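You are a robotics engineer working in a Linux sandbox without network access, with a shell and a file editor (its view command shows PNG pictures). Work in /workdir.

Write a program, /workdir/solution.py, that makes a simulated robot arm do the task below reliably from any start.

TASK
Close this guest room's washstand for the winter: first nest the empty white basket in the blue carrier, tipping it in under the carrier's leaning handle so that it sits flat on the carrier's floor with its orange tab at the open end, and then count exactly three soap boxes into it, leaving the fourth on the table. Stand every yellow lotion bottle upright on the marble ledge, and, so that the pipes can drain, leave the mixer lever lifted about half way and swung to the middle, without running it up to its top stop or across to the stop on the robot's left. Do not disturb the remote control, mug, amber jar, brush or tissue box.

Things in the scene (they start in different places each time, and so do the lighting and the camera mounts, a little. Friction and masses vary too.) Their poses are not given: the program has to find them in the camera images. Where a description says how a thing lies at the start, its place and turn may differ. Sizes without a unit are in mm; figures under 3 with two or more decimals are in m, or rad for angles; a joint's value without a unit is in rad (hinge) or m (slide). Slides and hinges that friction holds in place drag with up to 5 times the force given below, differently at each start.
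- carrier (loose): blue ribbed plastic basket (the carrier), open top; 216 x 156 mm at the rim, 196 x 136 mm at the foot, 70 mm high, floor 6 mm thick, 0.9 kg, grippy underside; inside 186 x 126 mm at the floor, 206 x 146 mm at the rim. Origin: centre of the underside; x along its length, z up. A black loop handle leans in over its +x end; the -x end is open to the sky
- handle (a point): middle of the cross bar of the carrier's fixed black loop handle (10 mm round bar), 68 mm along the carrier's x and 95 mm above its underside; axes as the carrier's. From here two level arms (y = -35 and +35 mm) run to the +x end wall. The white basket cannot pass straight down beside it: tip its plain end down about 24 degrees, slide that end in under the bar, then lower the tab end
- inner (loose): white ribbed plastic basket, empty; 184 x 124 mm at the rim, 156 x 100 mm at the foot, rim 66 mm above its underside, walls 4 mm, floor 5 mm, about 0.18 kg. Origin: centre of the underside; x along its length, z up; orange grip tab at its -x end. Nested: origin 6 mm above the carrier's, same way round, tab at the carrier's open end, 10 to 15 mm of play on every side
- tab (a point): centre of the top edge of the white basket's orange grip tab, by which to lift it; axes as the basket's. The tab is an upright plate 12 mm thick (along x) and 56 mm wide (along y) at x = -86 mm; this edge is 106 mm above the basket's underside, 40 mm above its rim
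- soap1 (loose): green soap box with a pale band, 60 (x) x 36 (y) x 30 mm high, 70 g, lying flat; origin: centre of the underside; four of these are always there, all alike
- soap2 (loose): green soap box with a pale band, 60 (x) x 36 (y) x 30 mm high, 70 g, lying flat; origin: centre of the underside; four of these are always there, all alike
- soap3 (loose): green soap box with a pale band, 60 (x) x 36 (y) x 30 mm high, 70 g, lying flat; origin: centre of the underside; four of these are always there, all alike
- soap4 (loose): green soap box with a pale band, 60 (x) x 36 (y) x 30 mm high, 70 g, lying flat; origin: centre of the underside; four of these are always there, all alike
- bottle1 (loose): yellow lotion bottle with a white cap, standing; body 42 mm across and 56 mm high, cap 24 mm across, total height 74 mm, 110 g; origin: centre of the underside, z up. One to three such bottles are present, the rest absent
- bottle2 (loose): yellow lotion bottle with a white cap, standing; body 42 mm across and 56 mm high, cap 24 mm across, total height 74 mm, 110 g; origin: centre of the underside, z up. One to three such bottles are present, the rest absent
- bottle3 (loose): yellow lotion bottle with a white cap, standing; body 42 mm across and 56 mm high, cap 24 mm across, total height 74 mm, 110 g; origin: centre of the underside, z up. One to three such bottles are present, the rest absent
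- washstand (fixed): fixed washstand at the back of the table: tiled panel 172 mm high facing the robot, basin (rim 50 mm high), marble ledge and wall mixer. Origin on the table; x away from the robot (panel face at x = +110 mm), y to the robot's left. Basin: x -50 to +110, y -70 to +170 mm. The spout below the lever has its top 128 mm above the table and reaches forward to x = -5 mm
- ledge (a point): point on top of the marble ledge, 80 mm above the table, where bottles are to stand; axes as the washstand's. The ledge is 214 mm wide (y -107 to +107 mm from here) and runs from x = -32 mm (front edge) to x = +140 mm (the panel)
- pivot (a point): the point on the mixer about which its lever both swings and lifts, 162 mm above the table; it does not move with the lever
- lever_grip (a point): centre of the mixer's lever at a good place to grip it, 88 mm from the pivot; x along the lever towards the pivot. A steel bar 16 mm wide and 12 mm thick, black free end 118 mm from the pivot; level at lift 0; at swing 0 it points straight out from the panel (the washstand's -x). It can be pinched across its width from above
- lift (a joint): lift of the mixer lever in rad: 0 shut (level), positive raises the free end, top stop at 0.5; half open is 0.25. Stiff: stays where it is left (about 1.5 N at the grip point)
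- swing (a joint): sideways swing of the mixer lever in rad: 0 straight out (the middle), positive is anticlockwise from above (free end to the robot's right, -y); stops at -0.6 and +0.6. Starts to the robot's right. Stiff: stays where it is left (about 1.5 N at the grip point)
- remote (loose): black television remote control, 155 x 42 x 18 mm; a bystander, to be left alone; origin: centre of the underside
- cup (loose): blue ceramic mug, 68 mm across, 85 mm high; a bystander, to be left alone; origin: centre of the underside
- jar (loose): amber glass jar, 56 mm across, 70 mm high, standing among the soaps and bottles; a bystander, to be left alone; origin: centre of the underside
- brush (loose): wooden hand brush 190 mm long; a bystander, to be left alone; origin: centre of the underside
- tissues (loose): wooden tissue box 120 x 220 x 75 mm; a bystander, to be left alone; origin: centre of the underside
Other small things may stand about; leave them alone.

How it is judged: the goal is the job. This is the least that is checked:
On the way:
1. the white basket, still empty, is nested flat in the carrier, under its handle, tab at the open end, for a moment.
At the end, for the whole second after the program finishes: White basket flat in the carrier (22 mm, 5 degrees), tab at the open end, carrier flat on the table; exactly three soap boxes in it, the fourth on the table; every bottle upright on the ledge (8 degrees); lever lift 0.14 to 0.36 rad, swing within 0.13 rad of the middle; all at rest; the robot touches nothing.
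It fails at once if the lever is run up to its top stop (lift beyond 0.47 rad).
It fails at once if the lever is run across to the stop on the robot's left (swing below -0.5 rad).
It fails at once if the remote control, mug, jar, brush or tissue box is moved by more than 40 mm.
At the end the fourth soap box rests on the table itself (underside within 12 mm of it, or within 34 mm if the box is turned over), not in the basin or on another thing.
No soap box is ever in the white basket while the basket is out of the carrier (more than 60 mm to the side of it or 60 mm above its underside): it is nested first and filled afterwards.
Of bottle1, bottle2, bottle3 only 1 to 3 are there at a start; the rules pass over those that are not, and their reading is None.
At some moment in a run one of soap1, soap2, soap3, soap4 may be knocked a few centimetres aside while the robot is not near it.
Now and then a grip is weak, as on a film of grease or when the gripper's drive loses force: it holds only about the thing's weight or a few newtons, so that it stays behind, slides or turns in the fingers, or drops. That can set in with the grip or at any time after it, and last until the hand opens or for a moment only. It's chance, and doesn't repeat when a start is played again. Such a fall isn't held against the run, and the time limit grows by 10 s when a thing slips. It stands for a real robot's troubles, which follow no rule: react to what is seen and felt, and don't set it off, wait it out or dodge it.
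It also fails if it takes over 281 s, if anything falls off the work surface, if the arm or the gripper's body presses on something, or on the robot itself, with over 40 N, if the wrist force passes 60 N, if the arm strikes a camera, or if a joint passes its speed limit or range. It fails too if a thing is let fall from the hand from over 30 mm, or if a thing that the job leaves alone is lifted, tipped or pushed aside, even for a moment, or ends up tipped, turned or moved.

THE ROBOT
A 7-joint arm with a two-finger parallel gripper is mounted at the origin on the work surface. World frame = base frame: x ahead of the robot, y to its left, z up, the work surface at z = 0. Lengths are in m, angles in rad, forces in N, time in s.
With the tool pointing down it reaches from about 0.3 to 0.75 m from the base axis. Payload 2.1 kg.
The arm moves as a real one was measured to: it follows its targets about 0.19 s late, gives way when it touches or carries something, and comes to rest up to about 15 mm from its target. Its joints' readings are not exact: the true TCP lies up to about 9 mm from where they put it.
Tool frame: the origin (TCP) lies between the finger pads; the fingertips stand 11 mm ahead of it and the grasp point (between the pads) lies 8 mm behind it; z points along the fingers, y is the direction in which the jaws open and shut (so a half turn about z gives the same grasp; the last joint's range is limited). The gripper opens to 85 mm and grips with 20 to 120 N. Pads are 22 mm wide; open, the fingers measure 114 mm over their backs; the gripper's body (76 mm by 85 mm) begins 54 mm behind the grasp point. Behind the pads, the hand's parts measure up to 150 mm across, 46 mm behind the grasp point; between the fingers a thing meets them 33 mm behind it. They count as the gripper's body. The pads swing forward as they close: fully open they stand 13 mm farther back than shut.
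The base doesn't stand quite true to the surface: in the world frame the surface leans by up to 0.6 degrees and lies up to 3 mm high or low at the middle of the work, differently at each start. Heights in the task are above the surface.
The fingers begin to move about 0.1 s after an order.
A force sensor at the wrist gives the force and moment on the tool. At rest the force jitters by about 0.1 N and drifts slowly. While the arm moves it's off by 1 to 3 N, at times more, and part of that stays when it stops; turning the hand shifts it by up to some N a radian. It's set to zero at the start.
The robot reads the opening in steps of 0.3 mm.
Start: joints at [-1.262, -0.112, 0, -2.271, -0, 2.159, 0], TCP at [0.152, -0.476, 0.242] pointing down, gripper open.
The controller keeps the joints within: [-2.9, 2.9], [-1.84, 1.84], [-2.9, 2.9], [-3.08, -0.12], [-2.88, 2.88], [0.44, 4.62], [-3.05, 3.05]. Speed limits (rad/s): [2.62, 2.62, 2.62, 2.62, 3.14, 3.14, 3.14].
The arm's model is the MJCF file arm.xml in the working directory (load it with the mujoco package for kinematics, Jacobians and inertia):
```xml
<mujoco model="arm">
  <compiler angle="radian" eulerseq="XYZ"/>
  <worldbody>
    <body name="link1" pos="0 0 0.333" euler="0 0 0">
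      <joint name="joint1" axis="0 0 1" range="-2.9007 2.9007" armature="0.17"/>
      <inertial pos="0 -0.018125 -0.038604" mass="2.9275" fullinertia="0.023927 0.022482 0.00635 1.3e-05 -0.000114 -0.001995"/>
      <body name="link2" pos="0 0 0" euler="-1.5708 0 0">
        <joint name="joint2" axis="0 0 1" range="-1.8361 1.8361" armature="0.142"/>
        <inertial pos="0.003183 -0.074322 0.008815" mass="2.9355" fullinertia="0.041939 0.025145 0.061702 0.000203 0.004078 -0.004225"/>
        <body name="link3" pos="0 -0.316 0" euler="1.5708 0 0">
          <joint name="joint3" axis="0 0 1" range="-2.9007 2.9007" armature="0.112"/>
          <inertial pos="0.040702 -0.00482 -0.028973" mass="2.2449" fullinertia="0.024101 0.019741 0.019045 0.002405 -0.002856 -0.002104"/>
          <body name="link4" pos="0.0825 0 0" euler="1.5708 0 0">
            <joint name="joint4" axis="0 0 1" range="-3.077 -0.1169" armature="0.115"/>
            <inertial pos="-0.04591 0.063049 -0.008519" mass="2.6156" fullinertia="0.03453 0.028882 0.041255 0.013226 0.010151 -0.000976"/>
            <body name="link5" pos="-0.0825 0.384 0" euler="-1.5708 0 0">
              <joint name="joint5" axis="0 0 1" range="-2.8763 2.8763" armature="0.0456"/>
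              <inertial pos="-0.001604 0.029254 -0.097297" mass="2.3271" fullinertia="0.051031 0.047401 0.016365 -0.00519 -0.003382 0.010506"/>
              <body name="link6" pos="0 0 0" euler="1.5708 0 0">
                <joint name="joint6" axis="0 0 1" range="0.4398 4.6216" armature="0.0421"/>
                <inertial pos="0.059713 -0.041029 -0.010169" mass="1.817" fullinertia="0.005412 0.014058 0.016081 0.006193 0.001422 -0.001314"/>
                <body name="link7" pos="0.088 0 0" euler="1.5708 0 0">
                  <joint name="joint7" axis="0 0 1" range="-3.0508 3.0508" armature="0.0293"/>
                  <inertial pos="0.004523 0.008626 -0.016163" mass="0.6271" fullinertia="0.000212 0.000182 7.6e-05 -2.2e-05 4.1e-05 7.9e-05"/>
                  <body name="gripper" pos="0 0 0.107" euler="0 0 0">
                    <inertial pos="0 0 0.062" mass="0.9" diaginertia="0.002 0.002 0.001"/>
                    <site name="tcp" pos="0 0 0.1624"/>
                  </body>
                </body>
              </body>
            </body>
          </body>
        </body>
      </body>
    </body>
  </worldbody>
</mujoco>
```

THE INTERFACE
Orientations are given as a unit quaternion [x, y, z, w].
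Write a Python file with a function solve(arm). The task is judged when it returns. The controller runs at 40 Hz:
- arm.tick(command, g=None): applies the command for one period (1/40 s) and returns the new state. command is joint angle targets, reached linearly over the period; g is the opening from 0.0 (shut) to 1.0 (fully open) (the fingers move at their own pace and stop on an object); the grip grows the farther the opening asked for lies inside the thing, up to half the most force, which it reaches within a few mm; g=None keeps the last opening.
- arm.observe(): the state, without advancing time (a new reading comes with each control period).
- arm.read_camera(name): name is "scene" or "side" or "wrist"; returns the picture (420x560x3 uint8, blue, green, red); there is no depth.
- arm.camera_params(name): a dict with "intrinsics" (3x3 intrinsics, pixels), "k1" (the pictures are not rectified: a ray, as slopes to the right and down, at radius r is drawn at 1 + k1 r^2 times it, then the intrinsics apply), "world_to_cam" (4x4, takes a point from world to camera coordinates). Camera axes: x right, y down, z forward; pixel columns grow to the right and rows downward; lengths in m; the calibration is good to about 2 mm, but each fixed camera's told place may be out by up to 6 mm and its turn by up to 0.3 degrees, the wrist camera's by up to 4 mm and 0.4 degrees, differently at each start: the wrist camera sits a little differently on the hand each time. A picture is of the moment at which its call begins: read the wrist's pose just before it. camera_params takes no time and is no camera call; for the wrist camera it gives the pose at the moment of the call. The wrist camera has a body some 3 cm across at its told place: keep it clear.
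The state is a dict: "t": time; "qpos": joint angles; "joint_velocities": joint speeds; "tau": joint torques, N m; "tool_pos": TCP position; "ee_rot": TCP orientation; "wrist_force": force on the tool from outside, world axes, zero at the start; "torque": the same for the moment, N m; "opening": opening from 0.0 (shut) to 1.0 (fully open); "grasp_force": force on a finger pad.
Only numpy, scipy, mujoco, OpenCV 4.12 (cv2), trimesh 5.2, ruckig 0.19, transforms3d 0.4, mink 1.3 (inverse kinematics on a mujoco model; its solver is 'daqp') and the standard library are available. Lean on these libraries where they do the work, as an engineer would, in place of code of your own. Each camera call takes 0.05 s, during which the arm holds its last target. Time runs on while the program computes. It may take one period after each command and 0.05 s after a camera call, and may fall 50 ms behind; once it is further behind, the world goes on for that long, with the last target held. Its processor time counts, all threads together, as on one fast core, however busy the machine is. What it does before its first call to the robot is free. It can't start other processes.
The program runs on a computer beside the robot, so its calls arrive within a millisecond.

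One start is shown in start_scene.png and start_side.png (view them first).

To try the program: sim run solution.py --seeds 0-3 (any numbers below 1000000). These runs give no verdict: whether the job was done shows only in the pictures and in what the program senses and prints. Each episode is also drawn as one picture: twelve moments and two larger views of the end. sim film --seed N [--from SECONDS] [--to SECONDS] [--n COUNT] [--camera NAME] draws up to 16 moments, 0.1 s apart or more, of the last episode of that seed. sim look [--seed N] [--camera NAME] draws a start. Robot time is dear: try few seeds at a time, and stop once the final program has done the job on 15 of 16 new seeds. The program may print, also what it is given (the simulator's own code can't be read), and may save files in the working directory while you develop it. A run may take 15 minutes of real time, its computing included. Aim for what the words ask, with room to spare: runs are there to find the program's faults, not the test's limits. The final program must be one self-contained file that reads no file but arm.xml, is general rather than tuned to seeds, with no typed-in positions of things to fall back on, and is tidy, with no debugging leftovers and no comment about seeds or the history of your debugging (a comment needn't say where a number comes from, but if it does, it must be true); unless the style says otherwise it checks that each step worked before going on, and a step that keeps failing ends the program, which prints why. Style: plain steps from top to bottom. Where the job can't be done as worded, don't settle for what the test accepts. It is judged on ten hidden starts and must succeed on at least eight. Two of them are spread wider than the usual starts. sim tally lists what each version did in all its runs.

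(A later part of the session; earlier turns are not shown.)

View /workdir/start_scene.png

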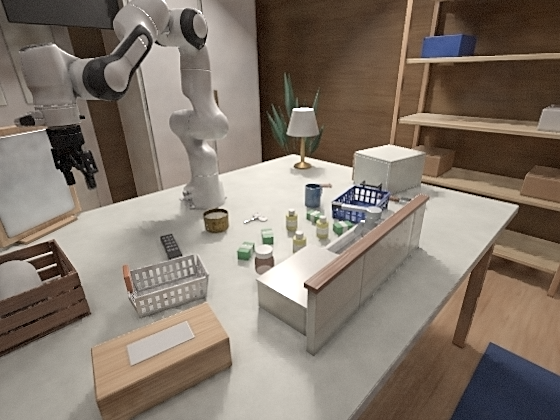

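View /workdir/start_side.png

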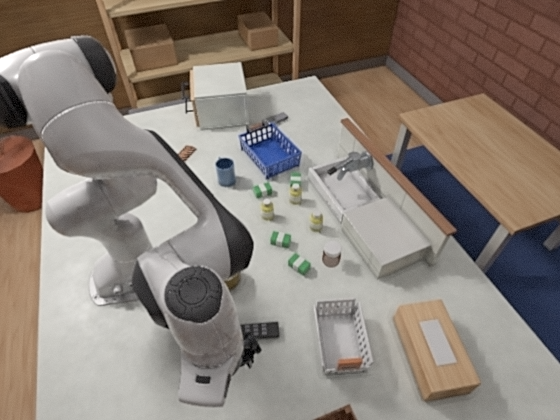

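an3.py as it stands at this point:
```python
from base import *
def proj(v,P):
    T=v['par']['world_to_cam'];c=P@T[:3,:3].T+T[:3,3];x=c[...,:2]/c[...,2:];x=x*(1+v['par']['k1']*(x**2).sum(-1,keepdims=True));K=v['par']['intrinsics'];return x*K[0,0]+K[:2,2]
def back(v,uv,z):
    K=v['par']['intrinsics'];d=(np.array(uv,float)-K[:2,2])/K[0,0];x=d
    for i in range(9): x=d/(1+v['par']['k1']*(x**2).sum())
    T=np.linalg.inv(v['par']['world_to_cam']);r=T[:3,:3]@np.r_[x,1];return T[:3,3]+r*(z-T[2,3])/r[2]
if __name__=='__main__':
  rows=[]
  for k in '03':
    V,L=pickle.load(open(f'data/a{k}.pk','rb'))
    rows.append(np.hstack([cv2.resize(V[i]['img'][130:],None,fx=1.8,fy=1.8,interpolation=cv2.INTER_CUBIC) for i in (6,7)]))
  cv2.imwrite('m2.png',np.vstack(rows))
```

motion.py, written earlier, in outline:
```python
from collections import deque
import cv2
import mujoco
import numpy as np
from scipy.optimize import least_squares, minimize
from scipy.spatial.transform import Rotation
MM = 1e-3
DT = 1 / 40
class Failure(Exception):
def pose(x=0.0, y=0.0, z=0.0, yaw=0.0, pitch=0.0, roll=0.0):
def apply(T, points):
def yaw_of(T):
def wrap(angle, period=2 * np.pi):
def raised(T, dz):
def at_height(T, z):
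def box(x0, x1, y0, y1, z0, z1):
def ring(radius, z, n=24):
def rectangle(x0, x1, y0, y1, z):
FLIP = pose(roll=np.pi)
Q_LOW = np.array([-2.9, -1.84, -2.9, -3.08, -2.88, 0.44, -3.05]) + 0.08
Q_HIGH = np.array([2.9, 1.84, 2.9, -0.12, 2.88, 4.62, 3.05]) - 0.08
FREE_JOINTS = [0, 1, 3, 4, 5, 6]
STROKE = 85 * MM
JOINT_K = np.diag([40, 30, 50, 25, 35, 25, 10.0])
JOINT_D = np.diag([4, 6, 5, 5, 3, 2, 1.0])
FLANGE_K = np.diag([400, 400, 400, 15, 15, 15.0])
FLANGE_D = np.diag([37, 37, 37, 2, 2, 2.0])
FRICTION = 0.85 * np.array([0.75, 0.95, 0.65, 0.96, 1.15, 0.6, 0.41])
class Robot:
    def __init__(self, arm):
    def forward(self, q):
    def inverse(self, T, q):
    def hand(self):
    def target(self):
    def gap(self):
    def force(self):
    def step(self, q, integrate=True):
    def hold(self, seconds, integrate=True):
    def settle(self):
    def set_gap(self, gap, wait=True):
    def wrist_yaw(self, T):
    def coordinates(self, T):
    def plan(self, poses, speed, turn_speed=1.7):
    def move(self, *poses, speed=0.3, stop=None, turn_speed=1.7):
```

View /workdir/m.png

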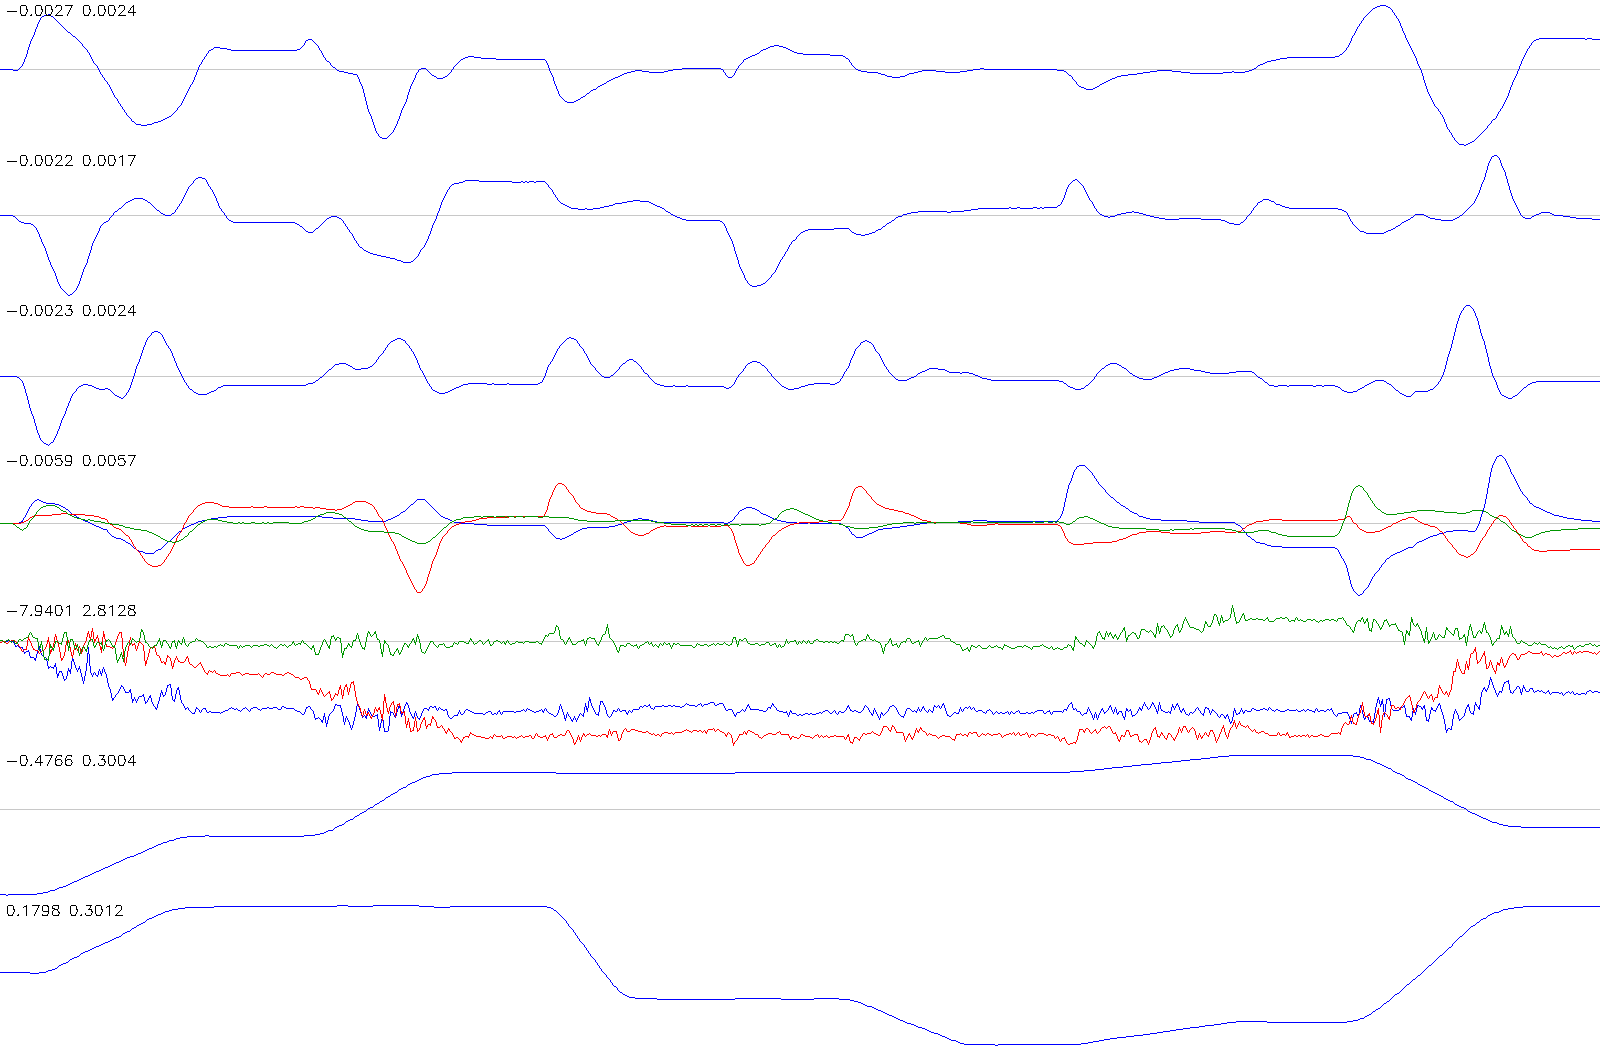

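```bash
cd /workdir; python -c "
import cv2,numpy as np,pickle
R=[]
for k in '124567':
  V=pickle.load(open(f'data/b{k}.pk','rb'))
  R.append(np.hstack([V[i]['img'] for i in (2,3,5,6)]))
cv2.imwrite('m.png',np.vstack(R[:3]));cv2.imwrite('m2.png',np.vstack(R[3:]))"
cat > an4.py <<'E'
from an3 import *
for k,pts in [('0',dict(lf=(7,1238-1008,58,.08),lr=(7,1638-1008,90,.08),lb=(7,1597-1008,368,.08),bl=(6,353,124,.05),br=(6,755,148,.05),bil=(6,378,134,.05),bir=(6,733,165,.05),bbr=(6,706,370,.05),bibr=(6,695,356,.05),piv=(6,557,398,.17),t1=(6,481,156,.169),t2=(6,519,150,.169),t3=(6,497,229,.169),t4=(6,535,222,.169),red=(6,586,314,.13),w=(7,1500-1008,447,.172))),
 ('3',dict(lf=(7,1169-1008,582-522,.08),lr=(7,1567-1008,580-522,.08),lb=(7,1560-1008,866-522,.08),bl=(6,293,599-522,.05),br=(6,699,604-522,.05),bil=(6,313,620-522,.05),bir=(6,679,626-522,.05),bbr=(6,680,842-522,.05),piv=(6,496,864-522,.17),t1=(6,394,612-522,.169),t2=(6,435,603-522,.169),t3=(6,416,686-522,.169),t4=(6,453,676-522,.169),red=(6,528,781-522,.13),w=(7,1500-1008,950-522,.172)))]:
    V,L=pickle.load(open(f'data/a{k}.pk','rb'))
    P={n:back(V[i],(u/1.8,v/1.8+130),z) for n,(i,u,v,z) in pts.items()}
    ey=P['lr']-P['lf'];ey/=np.linalg.norm(ey);ex=np.cross(ey,[0,0,1]);o=P['bl']+.05*ex+.07*ey;print(o,ex)
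    for n,p in P.items(): print(n,np.round([(p-o)@ex*1e3,(p-o)@ey*1e3],1))
E
python an4.py
```

View /workdir/m.png

View /workdir/m2.png

```text
[0.7001 0.014  0.05  ] [ 0.9965 -0.0835  0.    ]
lf [ -77.5 -303. ]
lr [-77.5 -86.8]
lb [ 97.4 -87.9]
bl [-50. -70.]
br [-59.5 171.6]
bil [-45.3 -54.8]
bir [-47.5 160.2]
bbr [ 98.2 172.4]
bibr [ 87.8 162.7]
piv [39.  54.5]
t1 [-75.    8.8]
t2 [-79.1  24. ]
t3 [-43.3  18.4]
t4 [-48.1  34.1]
red [16.3 69.4]
w [  82.6 -146.4]
[ 0.6667 -0.0157  0.05  ] [ 1.     -0.0014  0.    ]
lf [ -68.1 -305. ]
lr [-68.1 -88.9]
lb [106.  -89.1]
bl [-50. -70.]
br [-51.3 167.3]
bil [-37.6 -58.9]
bir [-37.9 156.6]
bbr [106.6 171.5]
piv [46.8 52. ]
t1 [-67.6   9.7]
t2 [-71.6  26.1]
t3 [-36.7  17.8]
t4 [-41.3  33.2]
red [24.7 67. ]
w [  92.4 -122.8]
```

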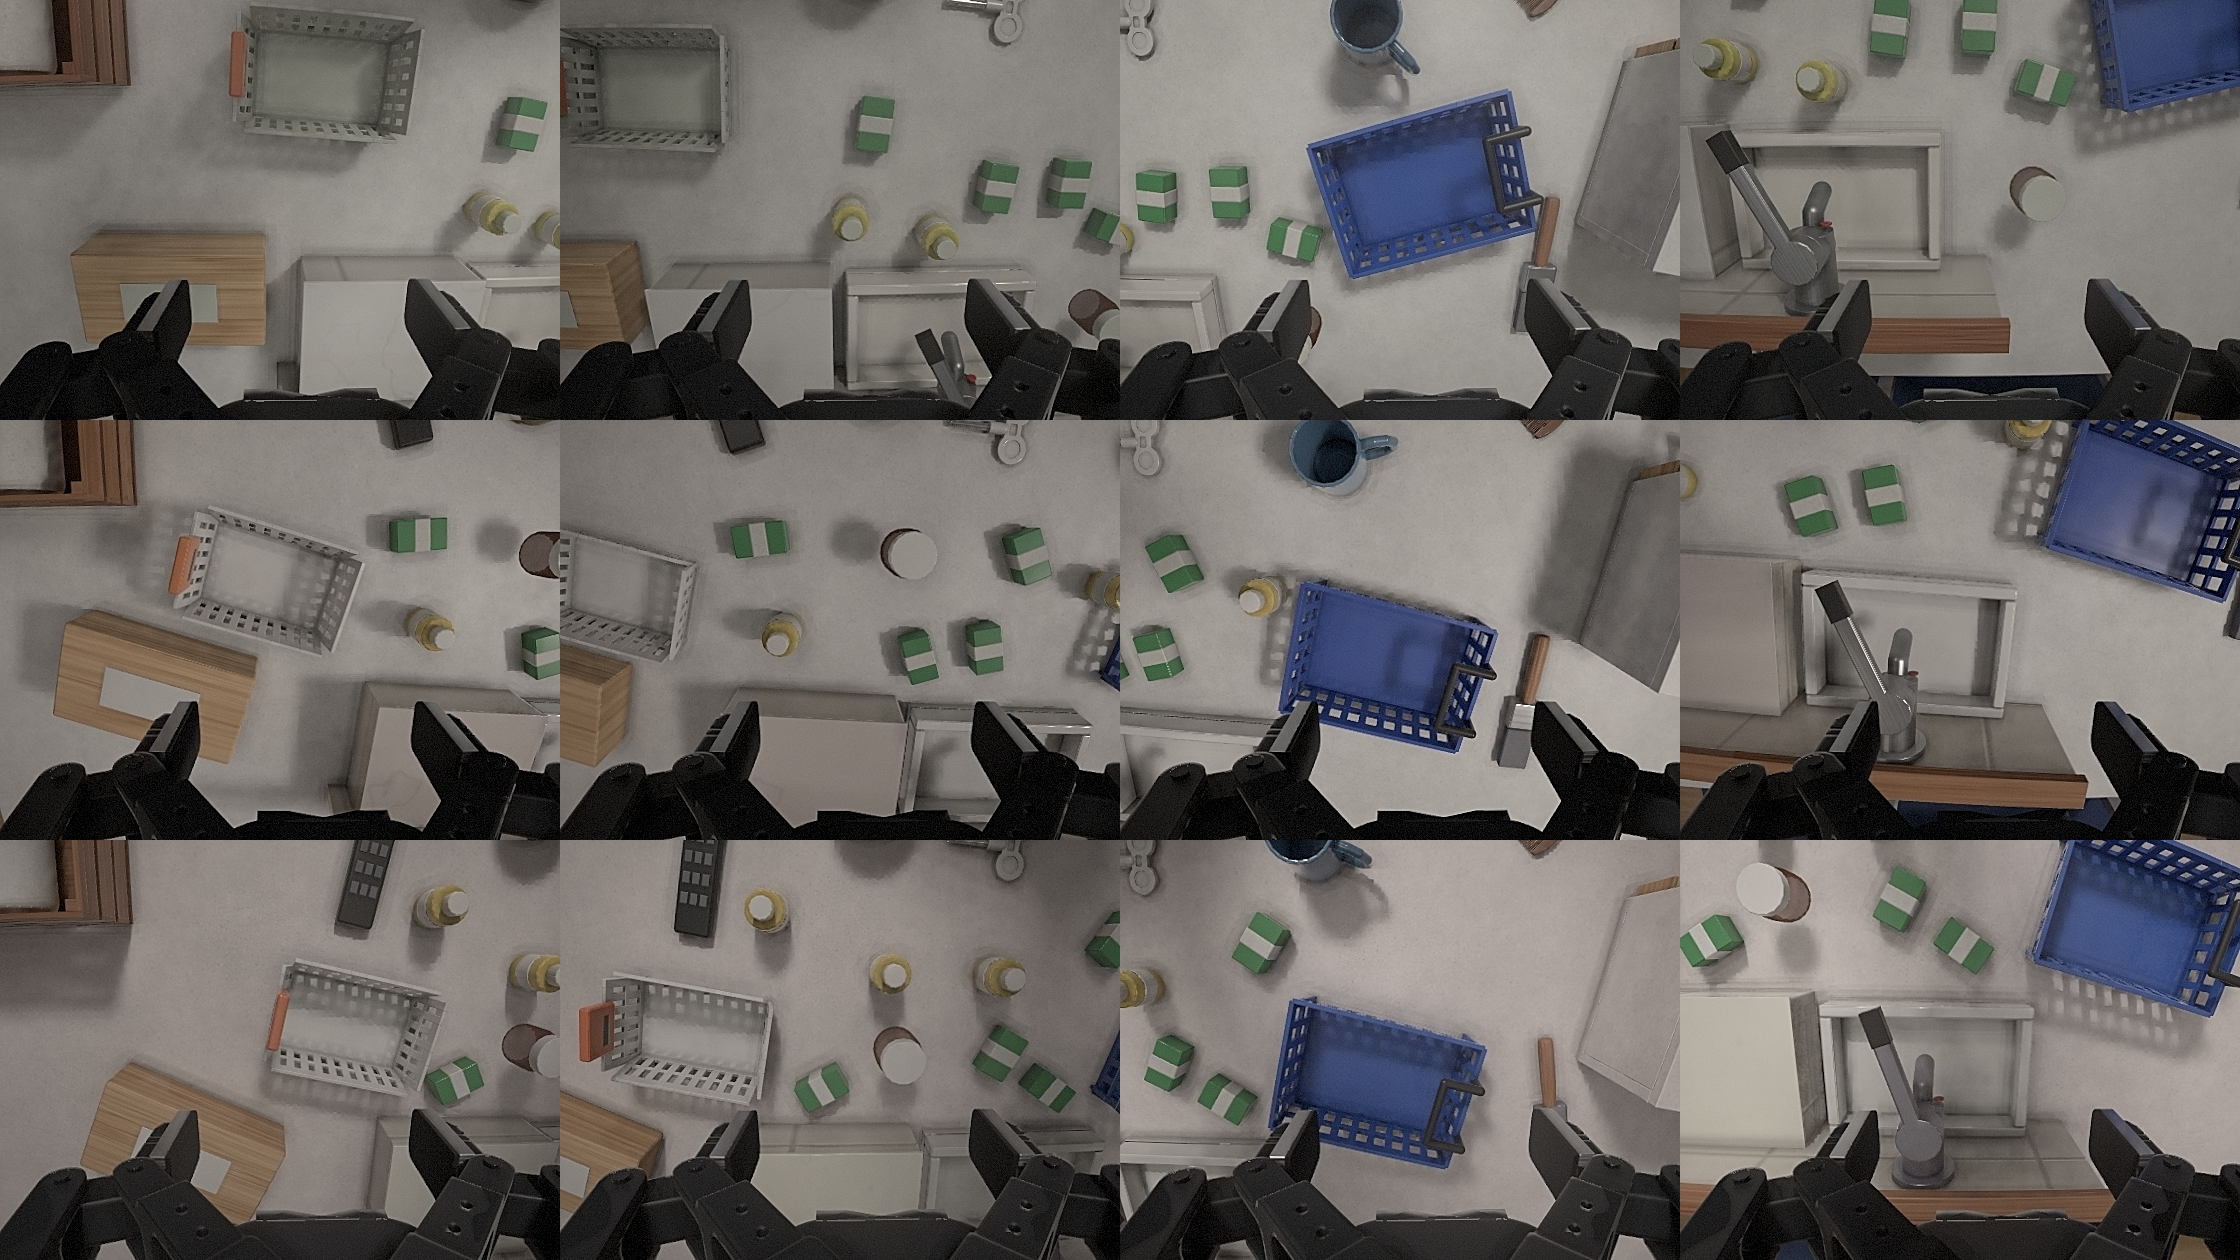

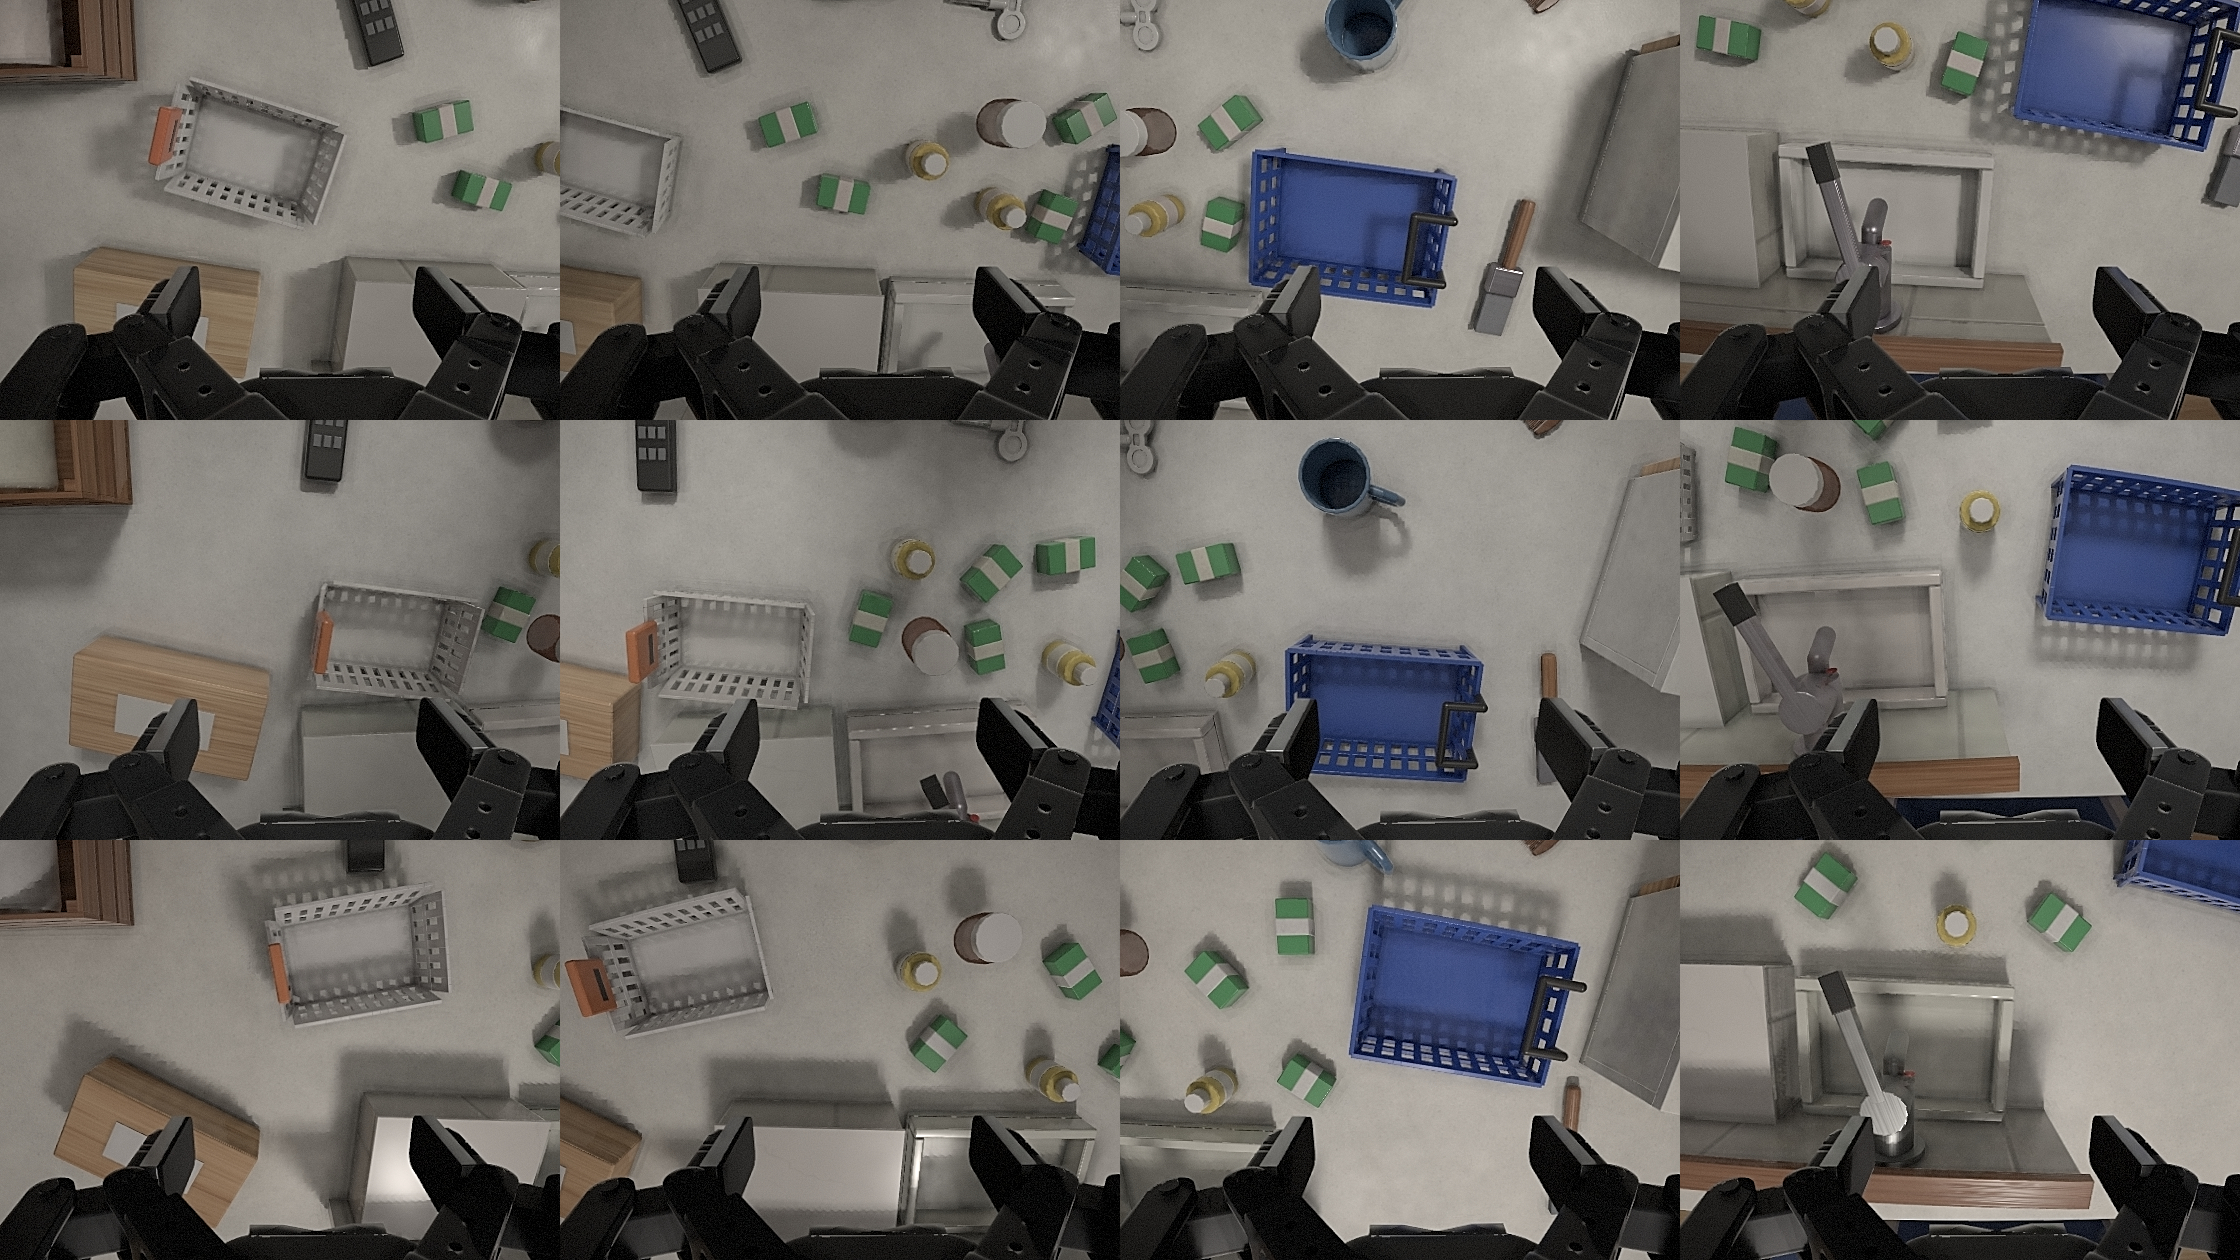

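```bash
cd /workdir; cat > an5.py <<'E'
from an3 import *
from motion import *
out=[]
for k in ['a0','b1','b4','b5']:
    V=pickle.load(open(f'data/{k}.pk','rb')); V=V[0] if k[0]=='a' else V
    med=np.median([v['img'] for v in V[2:8]],0).astype(np.uint8); v=V[2];s=v['st'];T=np.eye(4);T[:3,:3]=Rot.from_quat(s['ee_rot']).as_matrix();T[:3,3]=s['tool_pos']
    print(v['par']['intrinsics'].ravel(),v['par']['k1'],np.linalg.inv(v['par']['world_to_cam']@T)[:3,3])
    im=cv2.resize((255*(med[250:]/255)**.5).astype(np.uint8),None,fx=3,fy=3,interpolation=cv2.INTER_CUBIC)
    for sg in (1,-1):
        B=box(-11,11,sg*42.5,sg*50,-39,-2);u=(proj(v,apply(T,B))-[0,250]+.5)*3-.5
        for i in range(8):
            for j in (1,2,4):
                if not i&j: cv2.line(im,tuple(u[i].round().astype(int)),tuple(u[i|j].round().astype(int)),(0,0,255),1)
    out.append(im)
cv2.imwrite('m.png',np.vstack(out))
E
python an5.py
```

View /workdir/m.png

```text
[366.6744   0.     281.1714   0.     366.6744 214.7478   0.       0.       1.    ] -0.08359454566481708 [-0.0711  0.0093 -0.1316]
[366.6744   0.     281.1714   0.     366.6744 214.7478   0.       0.       1.    ] -0.08359454566481708 [-0.0711  0.0093 -0.1316]
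[366.6744   0.     281.1714   0.     366.6744 214.7478   0.       0.       1.    ] -0.08359454566481708 [-0.0711  0.0093 -0.1316]
[366.6744   0.     281.1714   0.     366.6744 214.7478   0.       0.       1.    ] -0.08359454566481708 [-0.0711  0.0093 -0.1316]
```

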